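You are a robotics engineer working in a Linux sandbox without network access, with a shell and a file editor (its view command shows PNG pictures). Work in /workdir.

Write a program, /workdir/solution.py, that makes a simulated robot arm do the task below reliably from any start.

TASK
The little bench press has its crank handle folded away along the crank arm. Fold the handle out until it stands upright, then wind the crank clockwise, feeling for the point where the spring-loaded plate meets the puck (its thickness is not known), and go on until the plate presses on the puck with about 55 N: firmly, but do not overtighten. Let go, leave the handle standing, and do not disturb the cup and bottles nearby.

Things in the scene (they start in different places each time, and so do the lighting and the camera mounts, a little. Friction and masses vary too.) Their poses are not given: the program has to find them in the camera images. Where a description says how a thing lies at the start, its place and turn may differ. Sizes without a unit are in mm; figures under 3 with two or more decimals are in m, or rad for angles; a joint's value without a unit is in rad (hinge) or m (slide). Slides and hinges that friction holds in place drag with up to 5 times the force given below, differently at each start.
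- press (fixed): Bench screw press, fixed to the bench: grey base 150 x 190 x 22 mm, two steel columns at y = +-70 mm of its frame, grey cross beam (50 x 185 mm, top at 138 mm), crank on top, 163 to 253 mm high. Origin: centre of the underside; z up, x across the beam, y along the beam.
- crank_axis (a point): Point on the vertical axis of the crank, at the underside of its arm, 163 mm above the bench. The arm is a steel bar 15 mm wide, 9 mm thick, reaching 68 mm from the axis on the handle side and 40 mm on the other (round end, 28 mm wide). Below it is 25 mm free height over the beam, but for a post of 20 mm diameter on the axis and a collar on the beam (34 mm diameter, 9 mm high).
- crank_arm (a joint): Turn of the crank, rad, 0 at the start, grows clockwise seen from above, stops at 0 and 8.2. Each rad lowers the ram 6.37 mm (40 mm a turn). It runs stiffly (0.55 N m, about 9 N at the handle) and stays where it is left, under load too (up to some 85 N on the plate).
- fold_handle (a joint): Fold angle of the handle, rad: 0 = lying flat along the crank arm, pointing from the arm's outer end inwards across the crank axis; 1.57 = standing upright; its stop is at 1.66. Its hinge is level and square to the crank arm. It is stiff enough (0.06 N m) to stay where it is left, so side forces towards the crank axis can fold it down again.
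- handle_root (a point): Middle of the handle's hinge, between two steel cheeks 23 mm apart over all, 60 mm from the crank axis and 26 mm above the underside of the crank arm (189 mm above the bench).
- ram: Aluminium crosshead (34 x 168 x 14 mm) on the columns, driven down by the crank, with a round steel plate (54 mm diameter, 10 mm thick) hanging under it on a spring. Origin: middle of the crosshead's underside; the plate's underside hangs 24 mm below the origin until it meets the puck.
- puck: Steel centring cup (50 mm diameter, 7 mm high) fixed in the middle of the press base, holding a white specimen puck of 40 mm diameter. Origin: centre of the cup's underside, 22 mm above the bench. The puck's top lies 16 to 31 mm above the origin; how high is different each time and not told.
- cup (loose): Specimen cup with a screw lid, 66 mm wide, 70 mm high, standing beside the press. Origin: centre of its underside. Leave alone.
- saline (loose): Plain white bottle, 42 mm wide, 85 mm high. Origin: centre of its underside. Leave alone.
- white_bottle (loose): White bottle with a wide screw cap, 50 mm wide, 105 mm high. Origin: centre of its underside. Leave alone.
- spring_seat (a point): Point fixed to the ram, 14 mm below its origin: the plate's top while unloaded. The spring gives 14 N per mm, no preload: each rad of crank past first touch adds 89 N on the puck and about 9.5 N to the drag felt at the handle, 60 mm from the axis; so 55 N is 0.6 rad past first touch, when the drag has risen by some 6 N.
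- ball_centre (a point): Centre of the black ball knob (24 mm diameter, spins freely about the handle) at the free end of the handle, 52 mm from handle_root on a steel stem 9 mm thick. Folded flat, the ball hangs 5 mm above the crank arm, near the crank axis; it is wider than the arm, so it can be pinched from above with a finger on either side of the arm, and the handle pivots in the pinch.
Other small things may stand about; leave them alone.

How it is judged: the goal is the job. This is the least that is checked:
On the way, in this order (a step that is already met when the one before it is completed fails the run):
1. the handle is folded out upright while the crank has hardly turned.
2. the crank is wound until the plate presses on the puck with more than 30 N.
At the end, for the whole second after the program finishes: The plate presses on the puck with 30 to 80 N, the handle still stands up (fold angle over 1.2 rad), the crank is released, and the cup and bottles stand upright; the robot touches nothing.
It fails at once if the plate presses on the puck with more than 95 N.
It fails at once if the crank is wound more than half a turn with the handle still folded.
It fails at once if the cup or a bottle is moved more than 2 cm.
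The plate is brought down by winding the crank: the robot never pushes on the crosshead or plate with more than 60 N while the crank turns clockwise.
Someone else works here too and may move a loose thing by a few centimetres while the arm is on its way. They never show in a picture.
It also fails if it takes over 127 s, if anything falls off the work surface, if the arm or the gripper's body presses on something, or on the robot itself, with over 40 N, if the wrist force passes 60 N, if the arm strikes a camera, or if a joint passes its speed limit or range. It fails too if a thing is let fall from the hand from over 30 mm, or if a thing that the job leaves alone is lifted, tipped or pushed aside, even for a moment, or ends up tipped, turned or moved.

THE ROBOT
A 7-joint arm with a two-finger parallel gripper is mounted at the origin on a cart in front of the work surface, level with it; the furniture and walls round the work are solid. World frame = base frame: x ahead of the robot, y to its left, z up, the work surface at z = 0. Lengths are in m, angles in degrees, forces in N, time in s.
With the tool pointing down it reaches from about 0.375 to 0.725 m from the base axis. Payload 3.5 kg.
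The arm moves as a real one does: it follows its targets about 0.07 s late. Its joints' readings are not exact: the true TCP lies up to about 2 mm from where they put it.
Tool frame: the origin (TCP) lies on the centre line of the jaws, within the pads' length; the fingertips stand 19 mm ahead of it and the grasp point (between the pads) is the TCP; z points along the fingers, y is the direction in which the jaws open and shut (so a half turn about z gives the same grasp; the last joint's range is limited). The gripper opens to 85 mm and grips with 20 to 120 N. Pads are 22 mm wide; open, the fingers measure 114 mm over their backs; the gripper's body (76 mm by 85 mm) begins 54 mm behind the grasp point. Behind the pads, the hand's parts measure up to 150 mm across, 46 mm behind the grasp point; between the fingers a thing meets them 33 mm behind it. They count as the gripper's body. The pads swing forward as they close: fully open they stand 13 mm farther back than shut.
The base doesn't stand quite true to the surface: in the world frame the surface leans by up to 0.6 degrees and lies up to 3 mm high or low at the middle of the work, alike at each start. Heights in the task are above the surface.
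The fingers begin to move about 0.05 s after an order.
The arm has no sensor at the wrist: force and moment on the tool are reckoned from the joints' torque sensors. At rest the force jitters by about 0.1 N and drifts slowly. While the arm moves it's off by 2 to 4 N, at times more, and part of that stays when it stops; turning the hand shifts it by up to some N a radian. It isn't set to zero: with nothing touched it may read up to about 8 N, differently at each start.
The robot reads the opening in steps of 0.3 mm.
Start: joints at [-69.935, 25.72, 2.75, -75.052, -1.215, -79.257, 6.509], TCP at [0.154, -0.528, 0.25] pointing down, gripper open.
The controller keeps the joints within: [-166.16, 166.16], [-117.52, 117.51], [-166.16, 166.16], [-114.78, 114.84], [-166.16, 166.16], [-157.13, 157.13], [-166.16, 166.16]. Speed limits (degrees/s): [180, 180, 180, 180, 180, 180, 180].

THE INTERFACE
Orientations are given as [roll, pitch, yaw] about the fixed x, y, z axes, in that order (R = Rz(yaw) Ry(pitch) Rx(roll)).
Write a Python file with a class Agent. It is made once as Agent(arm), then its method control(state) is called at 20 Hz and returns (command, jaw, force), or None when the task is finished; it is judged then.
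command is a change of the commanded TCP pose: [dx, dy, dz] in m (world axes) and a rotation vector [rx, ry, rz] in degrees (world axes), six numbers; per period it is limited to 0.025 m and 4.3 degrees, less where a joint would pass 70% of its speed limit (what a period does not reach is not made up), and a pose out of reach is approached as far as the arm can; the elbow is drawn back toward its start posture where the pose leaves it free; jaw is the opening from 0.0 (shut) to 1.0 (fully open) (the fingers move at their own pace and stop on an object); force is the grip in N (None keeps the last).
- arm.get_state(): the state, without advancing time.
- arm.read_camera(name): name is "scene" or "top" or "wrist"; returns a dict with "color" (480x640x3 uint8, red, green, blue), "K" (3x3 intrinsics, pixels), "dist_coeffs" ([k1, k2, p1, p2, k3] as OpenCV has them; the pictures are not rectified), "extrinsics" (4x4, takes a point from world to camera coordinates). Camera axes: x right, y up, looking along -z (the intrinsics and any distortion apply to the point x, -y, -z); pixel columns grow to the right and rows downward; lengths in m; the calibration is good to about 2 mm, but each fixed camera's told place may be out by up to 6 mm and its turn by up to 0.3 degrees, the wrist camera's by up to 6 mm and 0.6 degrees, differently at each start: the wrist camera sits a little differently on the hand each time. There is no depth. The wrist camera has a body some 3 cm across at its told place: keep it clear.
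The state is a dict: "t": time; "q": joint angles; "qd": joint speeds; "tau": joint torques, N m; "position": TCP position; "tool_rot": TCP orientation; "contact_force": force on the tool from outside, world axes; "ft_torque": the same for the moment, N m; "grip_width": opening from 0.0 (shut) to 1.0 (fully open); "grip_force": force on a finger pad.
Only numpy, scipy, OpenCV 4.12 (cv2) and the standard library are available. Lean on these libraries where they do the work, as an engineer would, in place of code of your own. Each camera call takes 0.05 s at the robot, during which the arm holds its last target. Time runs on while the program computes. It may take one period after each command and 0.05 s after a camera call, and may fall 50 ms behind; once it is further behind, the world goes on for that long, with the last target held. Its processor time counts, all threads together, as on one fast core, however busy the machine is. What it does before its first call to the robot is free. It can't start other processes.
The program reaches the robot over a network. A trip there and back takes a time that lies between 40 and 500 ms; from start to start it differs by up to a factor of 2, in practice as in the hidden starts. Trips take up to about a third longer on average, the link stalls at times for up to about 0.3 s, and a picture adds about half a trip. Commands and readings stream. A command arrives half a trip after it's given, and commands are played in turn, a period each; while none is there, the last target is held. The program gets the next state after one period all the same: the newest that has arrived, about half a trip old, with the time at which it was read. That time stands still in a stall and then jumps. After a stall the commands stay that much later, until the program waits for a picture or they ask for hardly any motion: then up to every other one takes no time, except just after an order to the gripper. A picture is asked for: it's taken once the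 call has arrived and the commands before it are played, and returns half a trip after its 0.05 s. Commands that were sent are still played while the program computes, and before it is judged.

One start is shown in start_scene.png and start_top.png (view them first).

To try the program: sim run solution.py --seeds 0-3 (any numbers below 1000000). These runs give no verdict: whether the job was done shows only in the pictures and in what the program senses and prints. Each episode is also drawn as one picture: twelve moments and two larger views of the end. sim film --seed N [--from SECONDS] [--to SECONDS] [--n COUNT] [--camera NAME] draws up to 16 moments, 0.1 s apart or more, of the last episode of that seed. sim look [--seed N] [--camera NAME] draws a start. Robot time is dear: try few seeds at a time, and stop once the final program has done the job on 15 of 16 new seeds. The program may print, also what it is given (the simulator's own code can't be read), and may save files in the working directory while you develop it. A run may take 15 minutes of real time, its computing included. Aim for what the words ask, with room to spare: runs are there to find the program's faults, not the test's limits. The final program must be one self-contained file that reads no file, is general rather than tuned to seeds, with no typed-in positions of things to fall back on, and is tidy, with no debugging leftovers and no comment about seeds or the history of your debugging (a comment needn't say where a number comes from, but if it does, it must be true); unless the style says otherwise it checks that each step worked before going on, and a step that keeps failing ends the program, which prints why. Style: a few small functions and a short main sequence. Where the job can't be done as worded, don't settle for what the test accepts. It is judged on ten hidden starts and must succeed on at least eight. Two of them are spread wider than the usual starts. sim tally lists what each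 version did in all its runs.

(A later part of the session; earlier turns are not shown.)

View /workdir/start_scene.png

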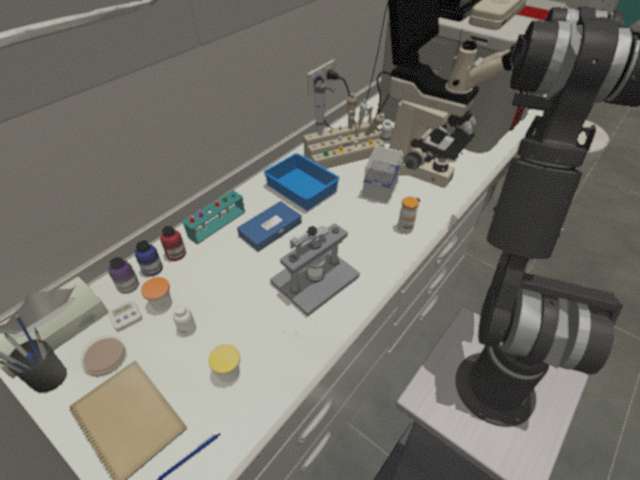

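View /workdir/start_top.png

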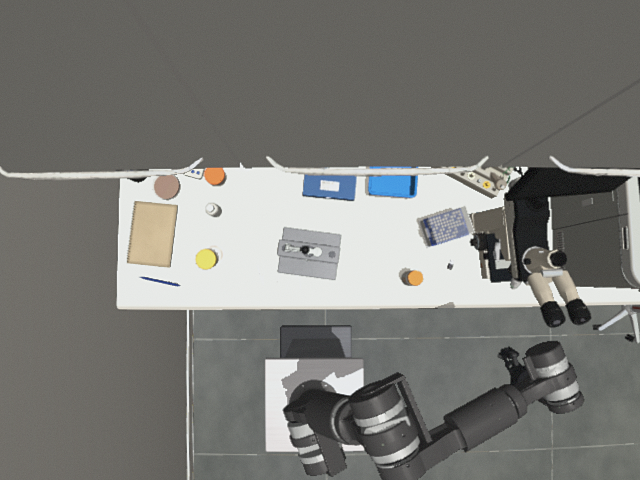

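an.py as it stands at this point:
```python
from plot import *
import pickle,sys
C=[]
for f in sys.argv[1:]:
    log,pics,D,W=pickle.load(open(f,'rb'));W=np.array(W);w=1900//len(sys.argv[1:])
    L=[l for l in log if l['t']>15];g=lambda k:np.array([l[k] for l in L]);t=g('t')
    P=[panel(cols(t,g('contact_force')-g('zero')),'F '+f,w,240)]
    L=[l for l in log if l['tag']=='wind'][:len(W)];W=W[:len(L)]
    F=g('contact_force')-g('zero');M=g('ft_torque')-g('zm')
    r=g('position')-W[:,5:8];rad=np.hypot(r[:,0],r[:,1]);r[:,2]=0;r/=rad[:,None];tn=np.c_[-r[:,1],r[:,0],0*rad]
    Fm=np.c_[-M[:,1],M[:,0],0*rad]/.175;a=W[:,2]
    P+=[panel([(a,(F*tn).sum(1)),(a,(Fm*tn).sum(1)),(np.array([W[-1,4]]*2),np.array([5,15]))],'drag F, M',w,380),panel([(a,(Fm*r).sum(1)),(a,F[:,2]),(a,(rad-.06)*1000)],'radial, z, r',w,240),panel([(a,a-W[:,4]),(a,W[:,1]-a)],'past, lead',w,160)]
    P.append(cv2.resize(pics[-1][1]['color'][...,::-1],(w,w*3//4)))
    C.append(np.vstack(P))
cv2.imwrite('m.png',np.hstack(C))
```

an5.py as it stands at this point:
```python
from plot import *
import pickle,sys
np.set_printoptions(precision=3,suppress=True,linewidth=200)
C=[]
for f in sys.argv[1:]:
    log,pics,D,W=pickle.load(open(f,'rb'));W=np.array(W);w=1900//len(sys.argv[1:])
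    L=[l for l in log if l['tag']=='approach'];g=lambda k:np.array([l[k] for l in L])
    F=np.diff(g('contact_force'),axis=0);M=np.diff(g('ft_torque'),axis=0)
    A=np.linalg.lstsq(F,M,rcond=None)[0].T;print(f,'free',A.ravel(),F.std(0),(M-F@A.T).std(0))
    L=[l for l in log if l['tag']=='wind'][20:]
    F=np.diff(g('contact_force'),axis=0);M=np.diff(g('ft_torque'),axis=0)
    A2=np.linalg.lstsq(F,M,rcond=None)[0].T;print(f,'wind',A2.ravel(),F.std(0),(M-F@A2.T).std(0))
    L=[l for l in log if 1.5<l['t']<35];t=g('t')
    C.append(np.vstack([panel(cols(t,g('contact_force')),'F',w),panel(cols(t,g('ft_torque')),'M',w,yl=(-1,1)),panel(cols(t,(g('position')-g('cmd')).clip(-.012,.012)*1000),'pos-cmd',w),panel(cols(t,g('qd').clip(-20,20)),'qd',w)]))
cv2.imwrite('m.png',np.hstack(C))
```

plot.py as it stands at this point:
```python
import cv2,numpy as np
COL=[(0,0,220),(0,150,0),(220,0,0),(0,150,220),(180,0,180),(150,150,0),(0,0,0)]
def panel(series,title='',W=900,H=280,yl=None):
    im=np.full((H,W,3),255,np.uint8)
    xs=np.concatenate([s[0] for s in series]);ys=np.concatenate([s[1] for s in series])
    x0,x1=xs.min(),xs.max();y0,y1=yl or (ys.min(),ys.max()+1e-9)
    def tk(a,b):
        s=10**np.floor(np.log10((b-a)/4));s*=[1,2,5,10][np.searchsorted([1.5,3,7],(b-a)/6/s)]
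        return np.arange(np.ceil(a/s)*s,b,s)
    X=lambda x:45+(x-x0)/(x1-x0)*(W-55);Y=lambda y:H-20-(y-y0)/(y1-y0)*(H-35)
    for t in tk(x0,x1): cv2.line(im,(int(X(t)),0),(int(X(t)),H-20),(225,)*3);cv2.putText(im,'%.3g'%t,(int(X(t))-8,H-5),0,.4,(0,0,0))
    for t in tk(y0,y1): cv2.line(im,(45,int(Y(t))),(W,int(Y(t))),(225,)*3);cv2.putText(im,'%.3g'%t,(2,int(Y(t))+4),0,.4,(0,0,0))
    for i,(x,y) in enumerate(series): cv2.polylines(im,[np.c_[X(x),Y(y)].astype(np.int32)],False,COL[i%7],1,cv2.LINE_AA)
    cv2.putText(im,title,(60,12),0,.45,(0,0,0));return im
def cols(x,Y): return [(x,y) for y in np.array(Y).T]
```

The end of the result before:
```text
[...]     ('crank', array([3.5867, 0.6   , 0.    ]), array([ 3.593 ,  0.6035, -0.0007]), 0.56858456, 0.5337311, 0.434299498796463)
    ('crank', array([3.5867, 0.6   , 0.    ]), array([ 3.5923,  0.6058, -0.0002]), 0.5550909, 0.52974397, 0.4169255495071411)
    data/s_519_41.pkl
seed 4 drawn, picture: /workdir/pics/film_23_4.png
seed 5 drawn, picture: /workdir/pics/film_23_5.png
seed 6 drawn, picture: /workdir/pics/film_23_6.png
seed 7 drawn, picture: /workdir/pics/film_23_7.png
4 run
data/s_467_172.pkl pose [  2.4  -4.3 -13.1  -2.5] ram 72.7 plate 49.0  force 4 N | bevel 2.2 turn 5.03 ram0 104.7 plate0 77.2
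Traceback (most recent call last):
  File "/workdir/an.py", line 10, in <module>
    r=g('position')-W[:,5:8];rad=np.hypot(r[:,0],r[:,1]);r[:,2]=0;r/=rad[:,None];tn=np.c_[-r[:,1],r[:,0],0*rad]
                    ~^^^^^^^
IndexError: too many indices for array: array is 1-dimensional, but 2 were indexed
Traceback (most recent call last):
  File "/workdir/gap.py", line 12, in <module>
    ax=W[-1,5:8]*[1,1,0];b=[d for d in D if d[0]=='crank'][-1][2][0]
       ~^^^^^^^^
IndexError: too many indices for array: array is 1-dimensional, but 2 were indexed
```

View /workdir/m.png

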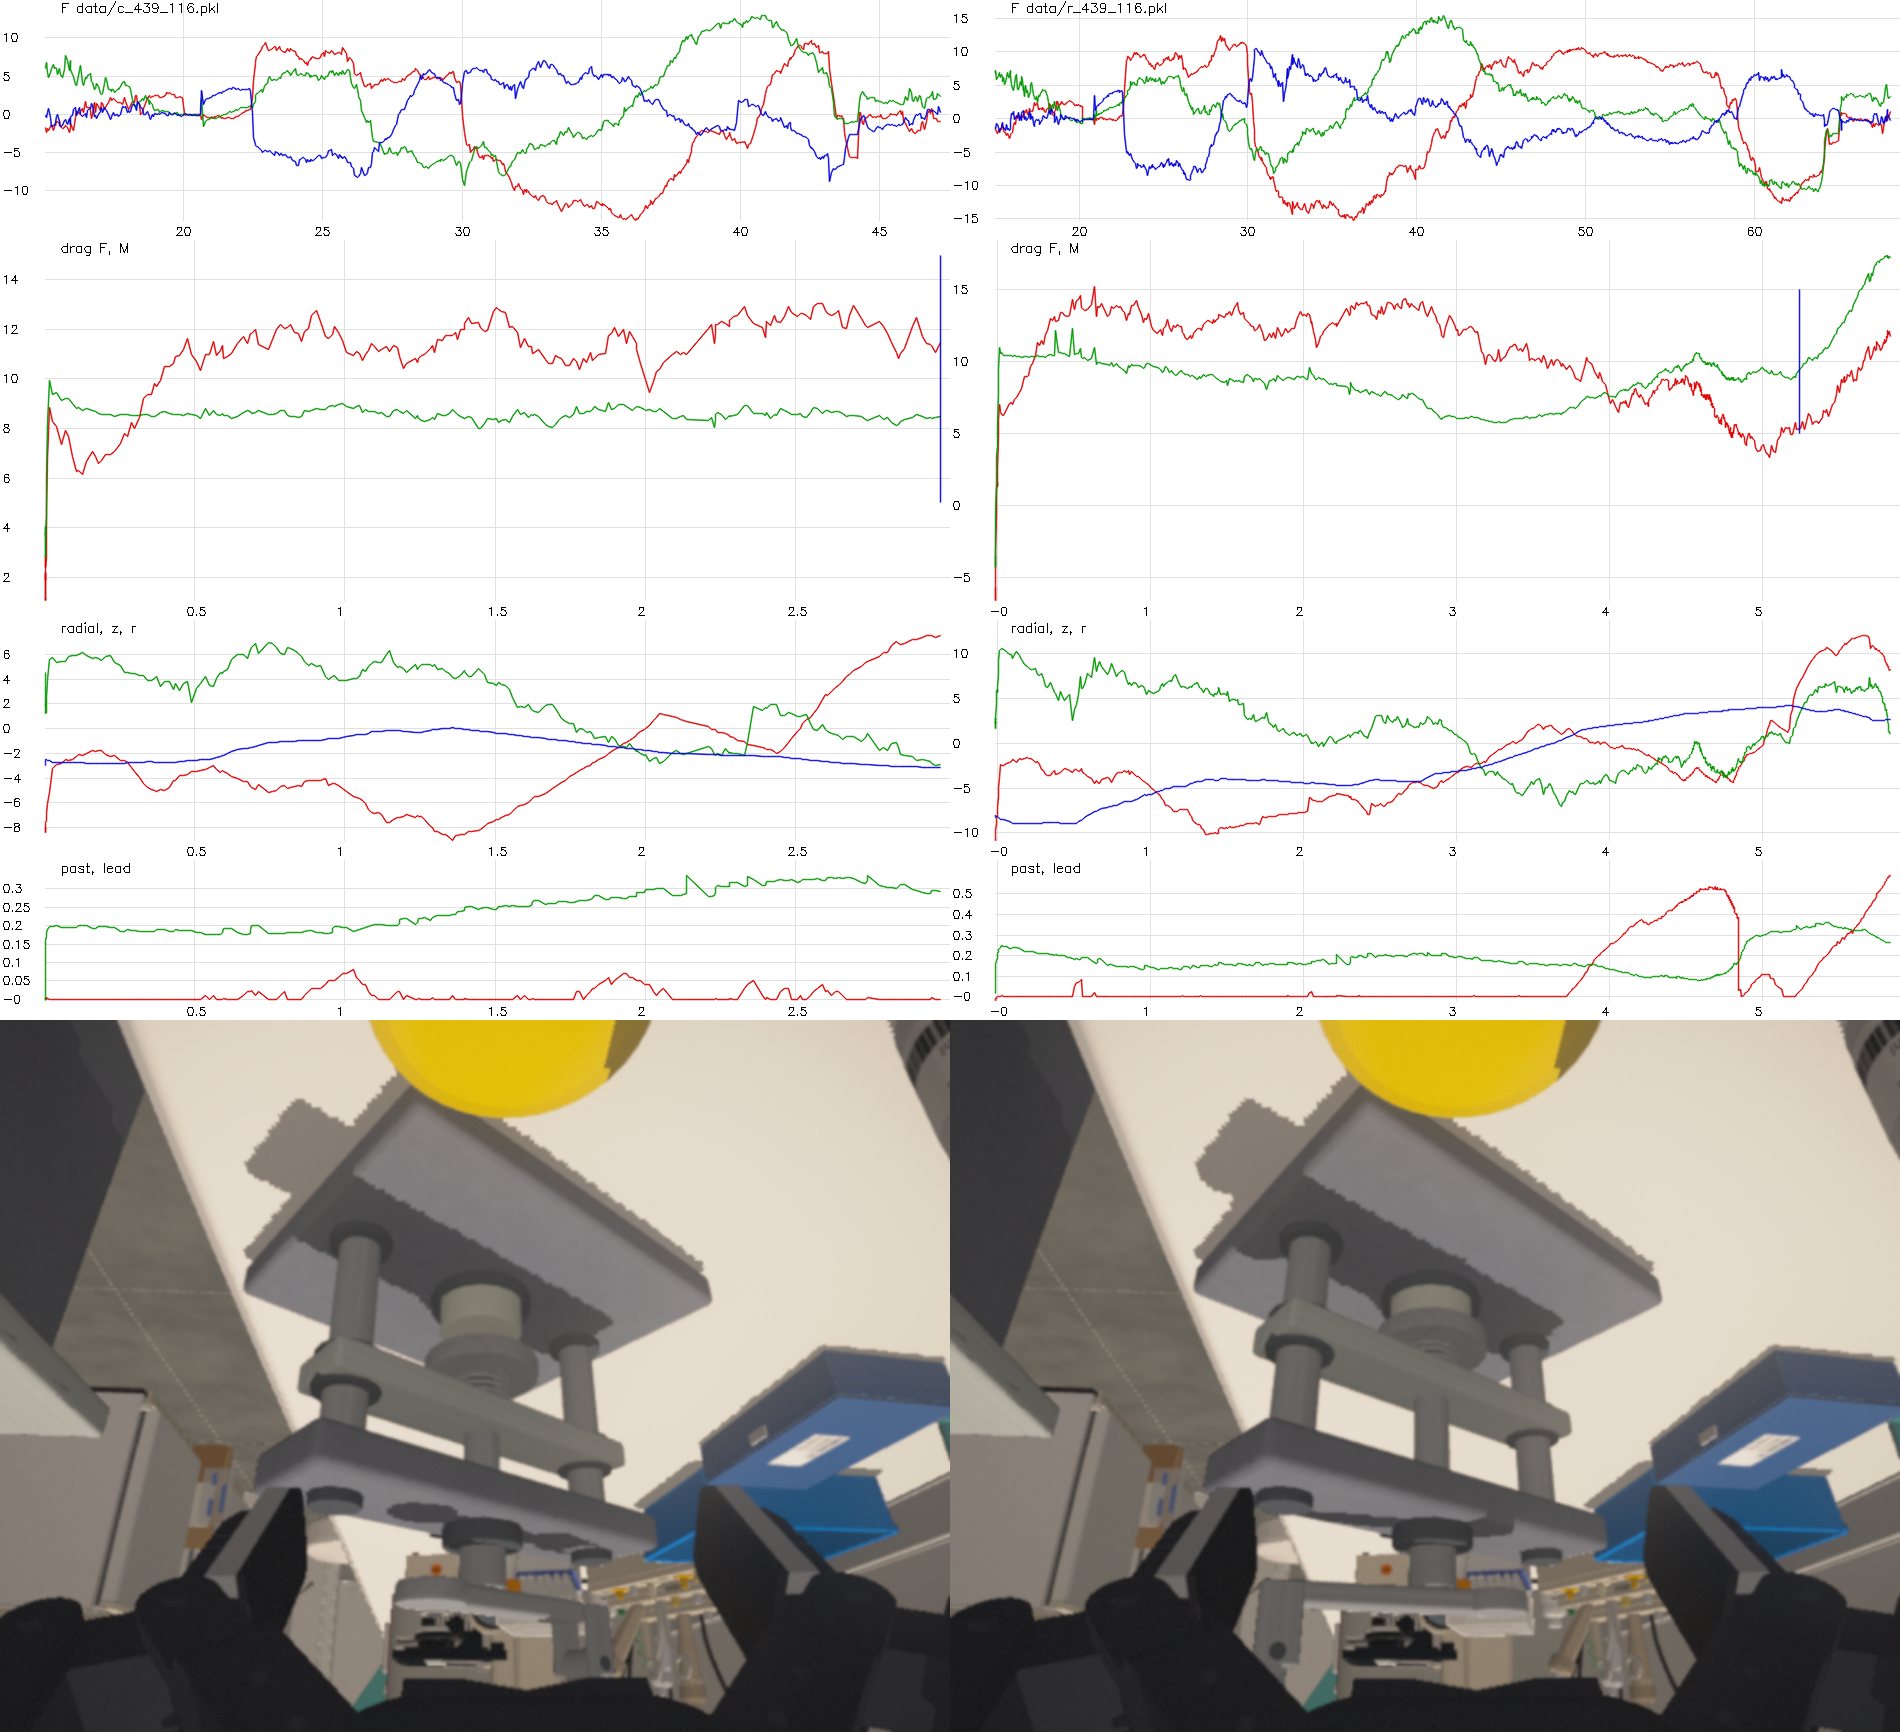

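```bash
cd /workdir; mv data/s_519_41.pkl data/v_519_41.pkl; python3 an.py data/s_*; python3 gap.py data/s_*; python3 an5.py data/s_* ; python3 an.py data/s_*
python3 -c "
import pickle,cv2,numpy as np
R=[]
for f in ['v_519_41','s_522_11','s_530_-73']:
    log,pics,D,W=pickle.load(open('data/%s.pkl'%f,'rb'))
    R.append(np.hstack([p[1]['color'][...,::-1] for p in pics[2:5]]))
cv2.imwrite('e.png',np.vstack(R))"
```

View /workdir/m.png

View /workdir/e.png

```text
data/s_467_172.pkl pose [  2.4  -4.3 -13.1  -2.5] ram 72.7 plate 49.0  force 4 N | bevel 2.2 turn 5.03 ram0 104.7 plate0 77.2
data/s_522_11.pkl pose [  0.6  -7.1 -10.3  -0.5] ram 74.7 plate 54.8  force 57 N | bevel 2.7 turn 4.68 ram0 104.5 plate0 80.8
data/s_530_-73.pkl pose [ 0.6 -0.4 -1.8 -2.2] ram 62.3 plate 44.0  force 80 N | bevel 2.4 turn 6.61 ram0 104.4 plate0 82.3
data/s_467_172.pkl free [-0.037  0.223  0.167 -0.238  0.044 -0.132 -0.118  0.119  0.012] [1.068 1.029 0.792] [0.129 0.103 0.053]
data/s_467_172.pkl wind [-0.008  0.253 -0.027 -0.223  0.02   0.127  0.035 -0.147  0.   ] [0.326 0.325 0.354] [0.033 0.051 0.028]
data/s_522_11.pkl free [-0.015  0.101  0.009 -0.091 -0.009  0.022 -0.    -0.022  0.004] [1.176 1.202 0.942] [0.054 0.051 0.035]
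data/s_522_11.pkl wind [-0.008  0.14  -0.04  -0.151  0.001 -0.002  0.036  0.005  0.003] [0.384 0.349 0.383] [0.02  0.017 0.011]
data/s_530_-73.pkl free [ 0.011  0.091  0.069 -0.092 -0.02   0.153 -0.036 -0.065  0.009] [1.314 1.298 0.81 ] [0.06  0.058 0.119]
data/s_530_-73.pkl wind [-0.011  0.132 -0.103 -0.157 -0.004 -0.071  0.099  0.076  0.013] [0.376 0.352 0.359] [0.028 0.027 0.03 ]
```

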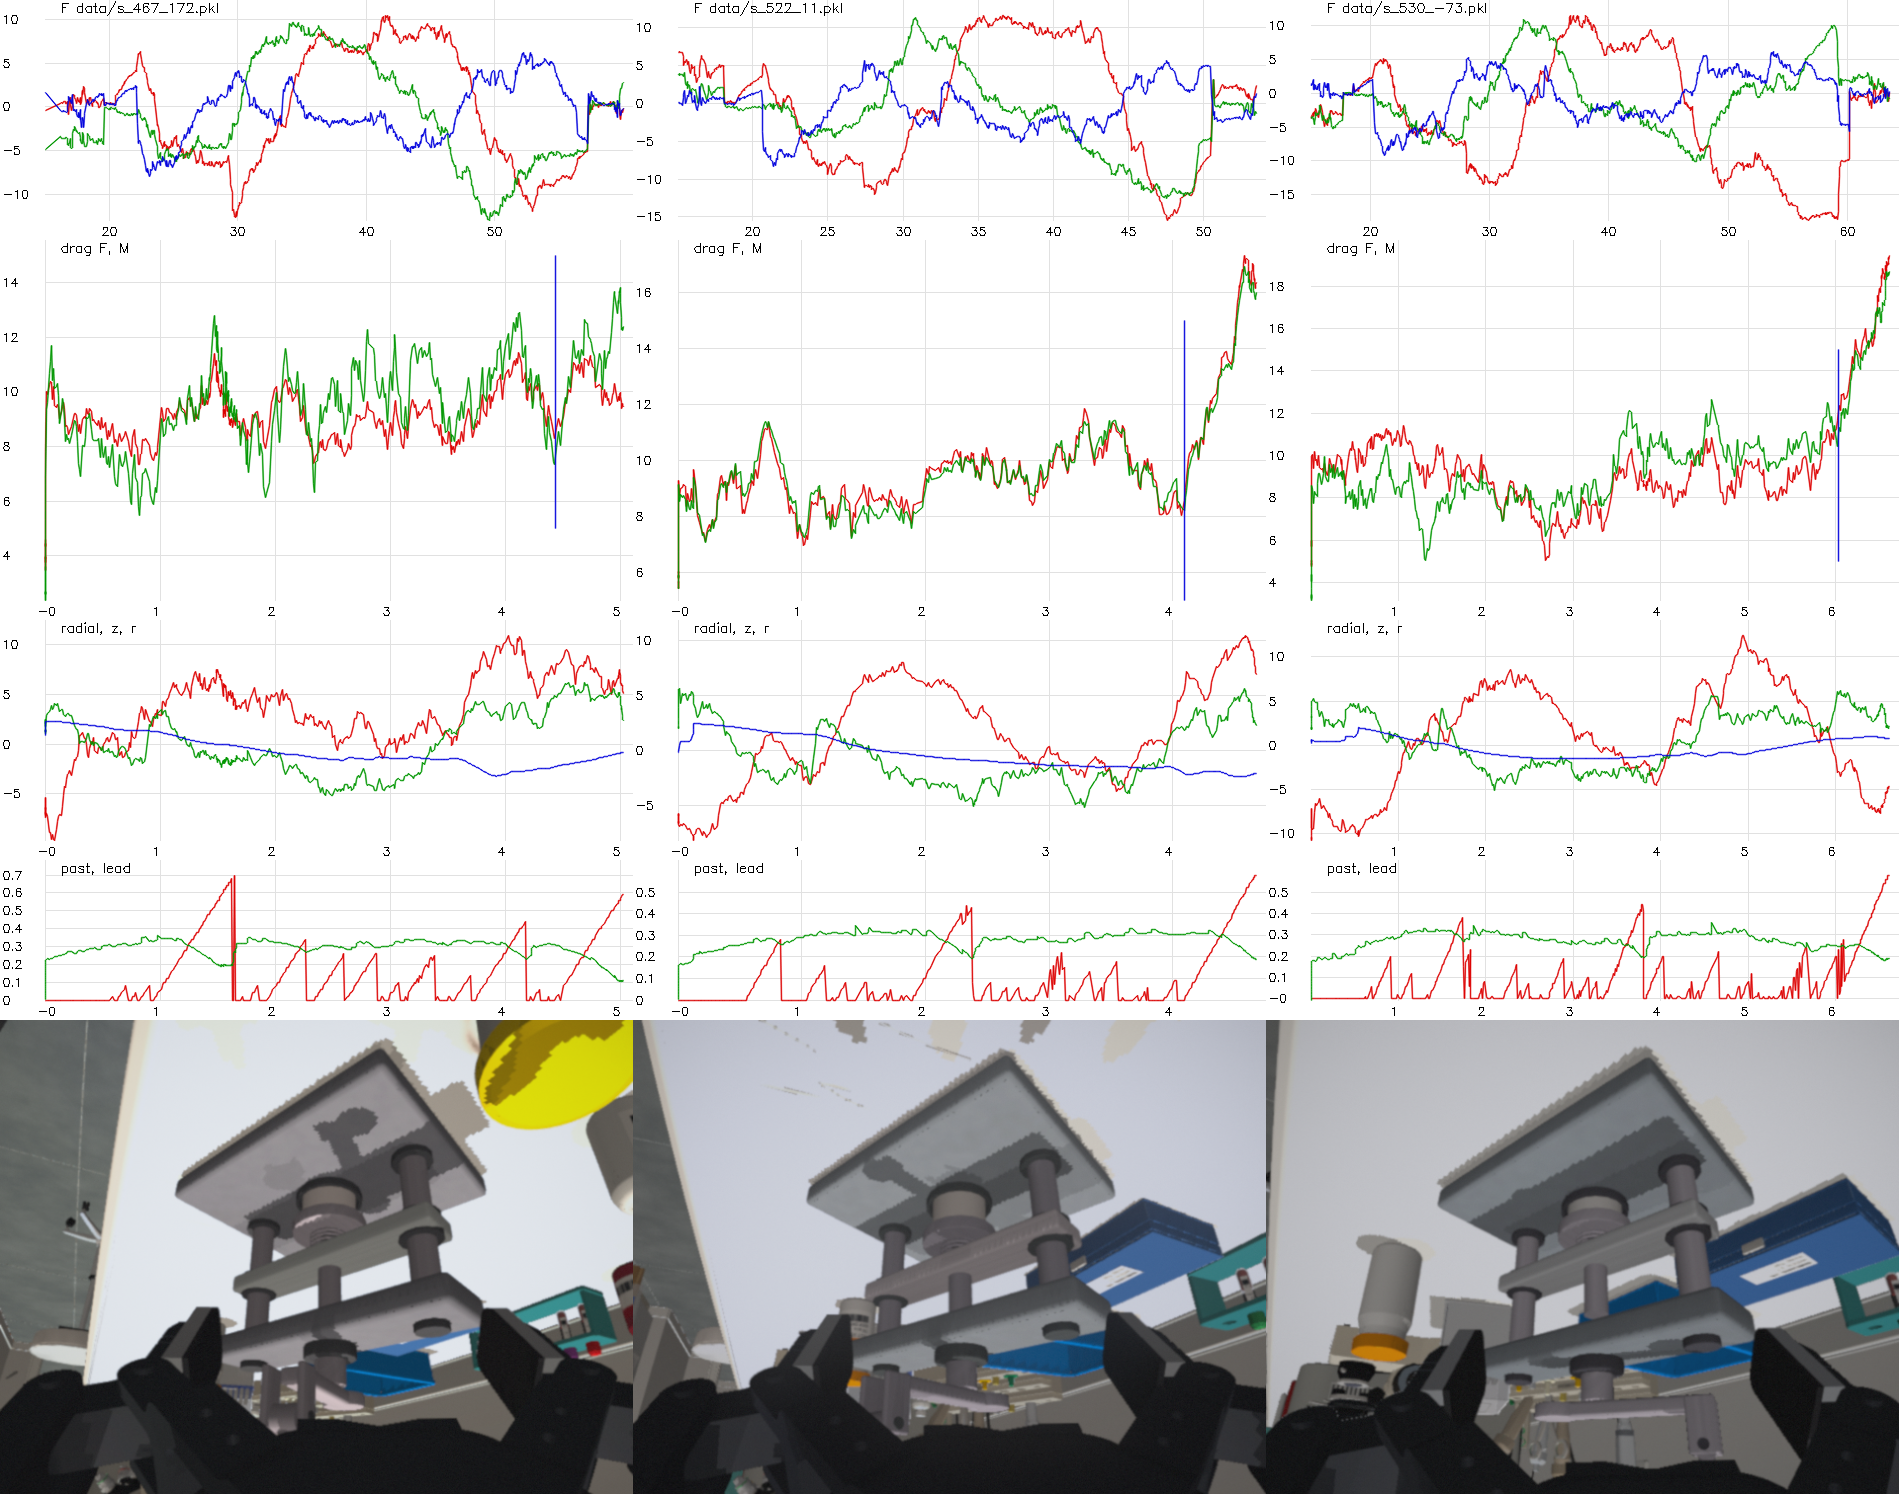

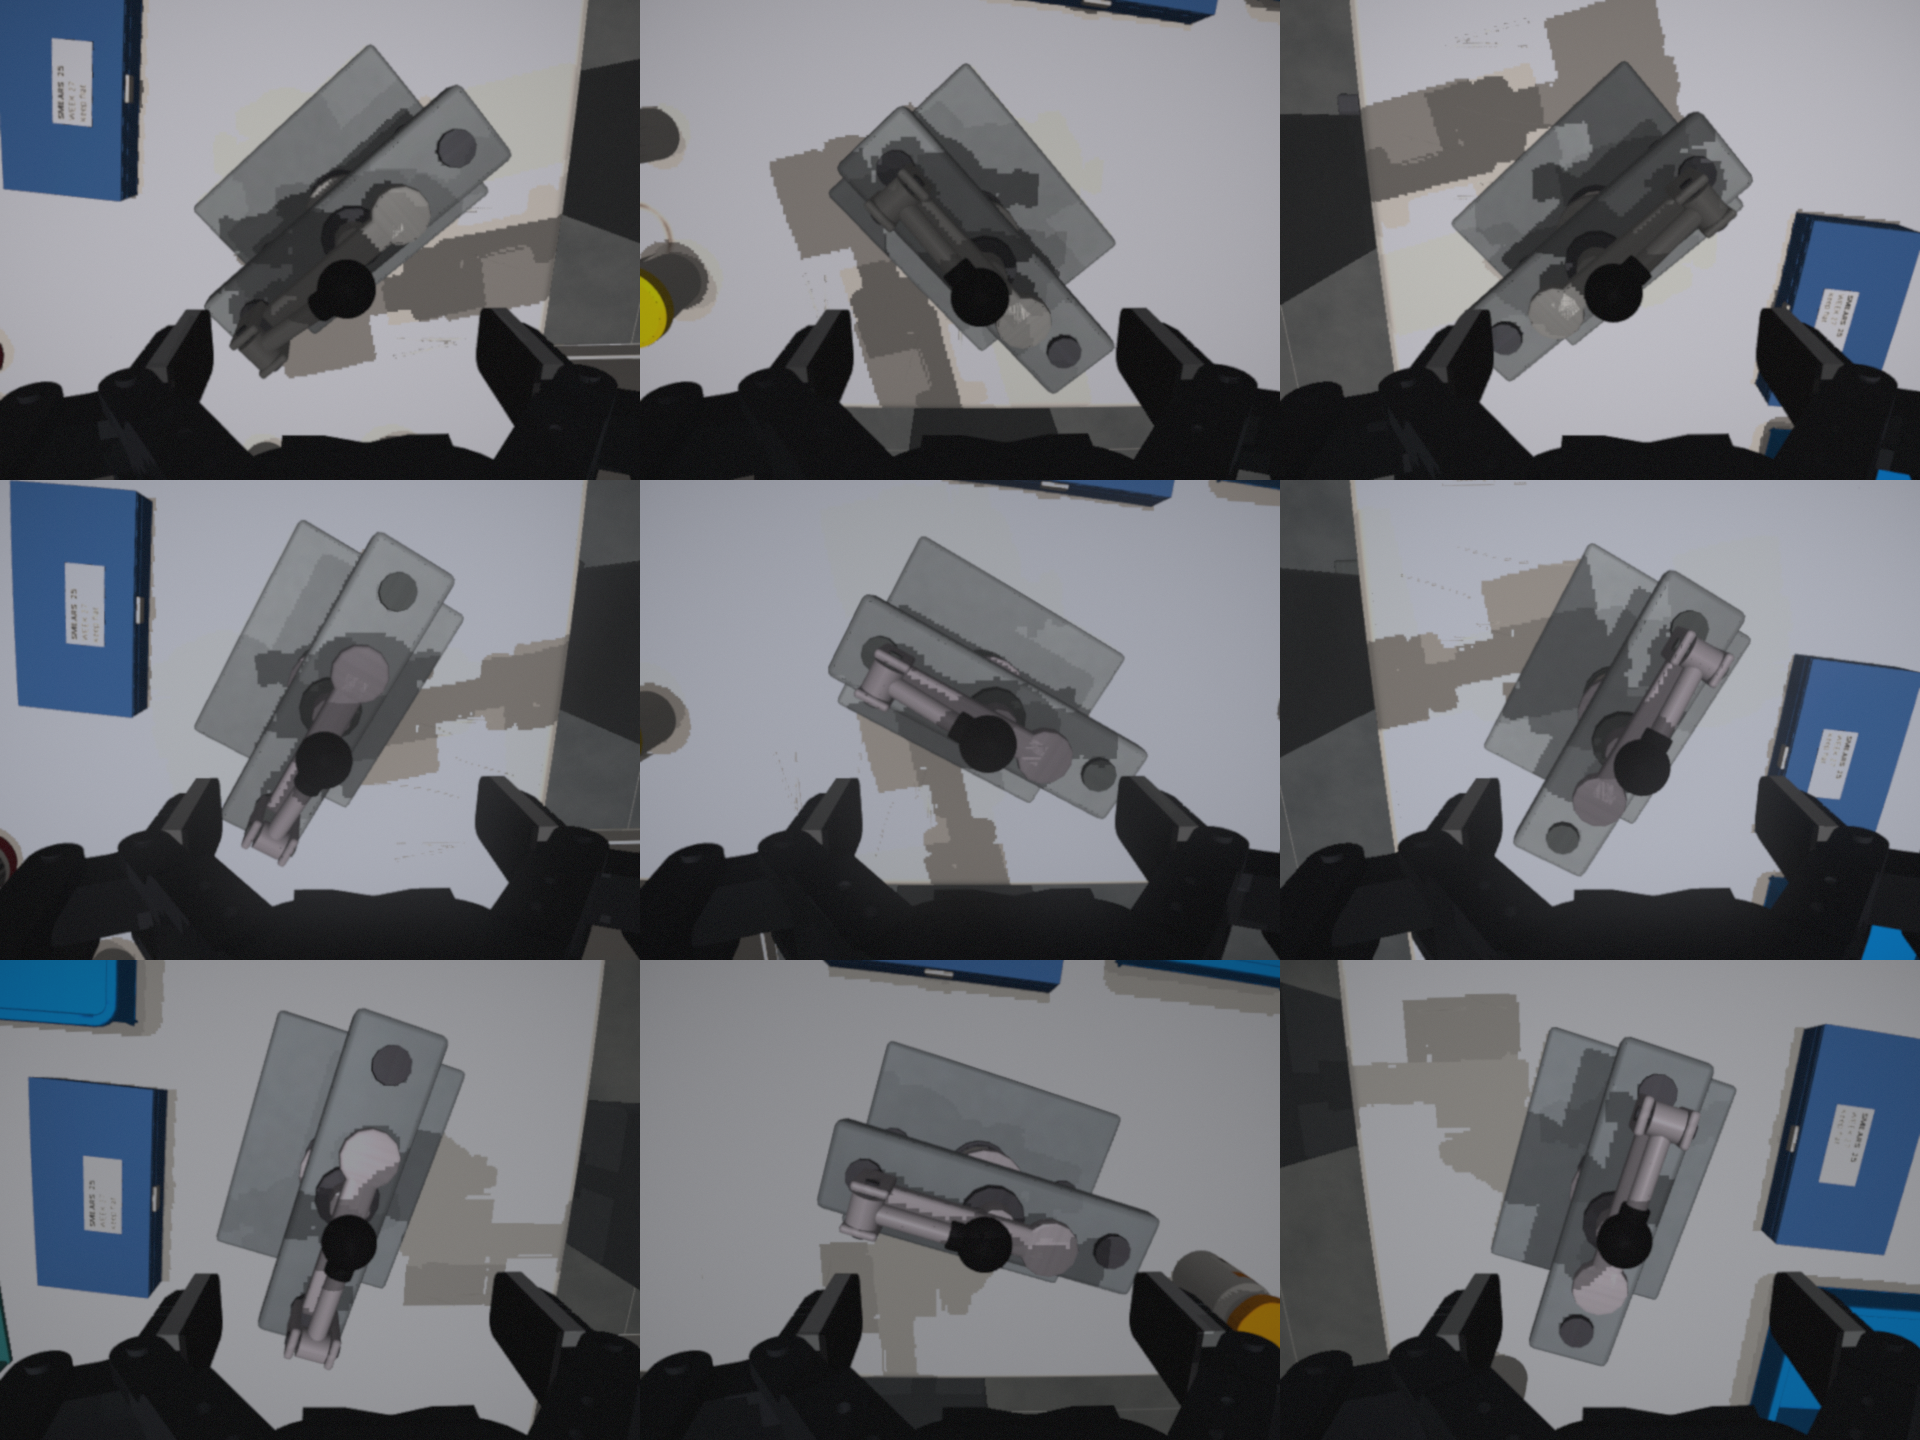

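```bash
cd /workdir; cat > an6.py <<'E'
from plot import *
import pickle,sys
np.set_printoptions(precision=2,suppress=True,linewidth=200)
C=[]
for f in sys.argv[1:]:
    log,pics,D,W=pickle.load(open(f,'rb'));W=np.array(W)
    i=[k for k,l in enumerate(log) if l['tag']=='let_go'][0];L=log[i-40:i+75];g=lambda k:np.array([l[k] for l in L]);t=g('t')-log[i]['t']
    r=log[i]['position']-W[-1,5:8];r[2]=0;r/=np.linalg.norm(r);tn=np.array([-r[1],r[0],0])
    F=g('contact_force');M=g('ft_torque');Fm=np.c_[-M[:,1],M[:,0],0*t]/.175
    j=np.argmax(g('grip_width')>.9)
    z=slice(j+6,j+14);a=(F-F[z].mean(0))@tn;b=(Fm-Fm[z].mean(0))@tn;p=g('position')-g('position')[40]
    print(f,a[40:47].mean().round(1),b[40:47].mean().round(1),'mean drag',W[(W[:,2]>.2)&(W[:,2]<W[-1,4]),3].mean().round(1))
    C.append(panel([(t,a),(t,b),(t,-p@tn*1000),(t,p@r*1000),(t,(g('q')-g('q')[40]).__abs__().max(1)*5)],f,620,330))
while len(C)%3:C.append(C[0]*0)
cv2.imwrite('m.png',np.vstack([np.hstack(C[i:i+3]) for i in range(0,len(C),3)]))
E
python3 an6.py data/[crs]_*
```

View /workdir/m.png

```text
data/c_439_116.pkl 10.2 7.9 mean drag 8.6
data/r_439_116.pkl 15.3 17.8 mean drag 8.7
data/r_502_58.pkl 14.4 18.1 mean drag 9.0
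data/r_522_11.pkl 14.3 15.1 mean drag 9.4
data/r_546_-171.pkl 14.1 16.1 mean drag 8.6
data/s_467_172.pkl 9.9 12.5 mean drag 9.5
data/s_522_11.pkl 17.3 17.4 mean drag 9.3
data/s_530_-73.pkl 17.9 17.3 mean drag 9.1
```

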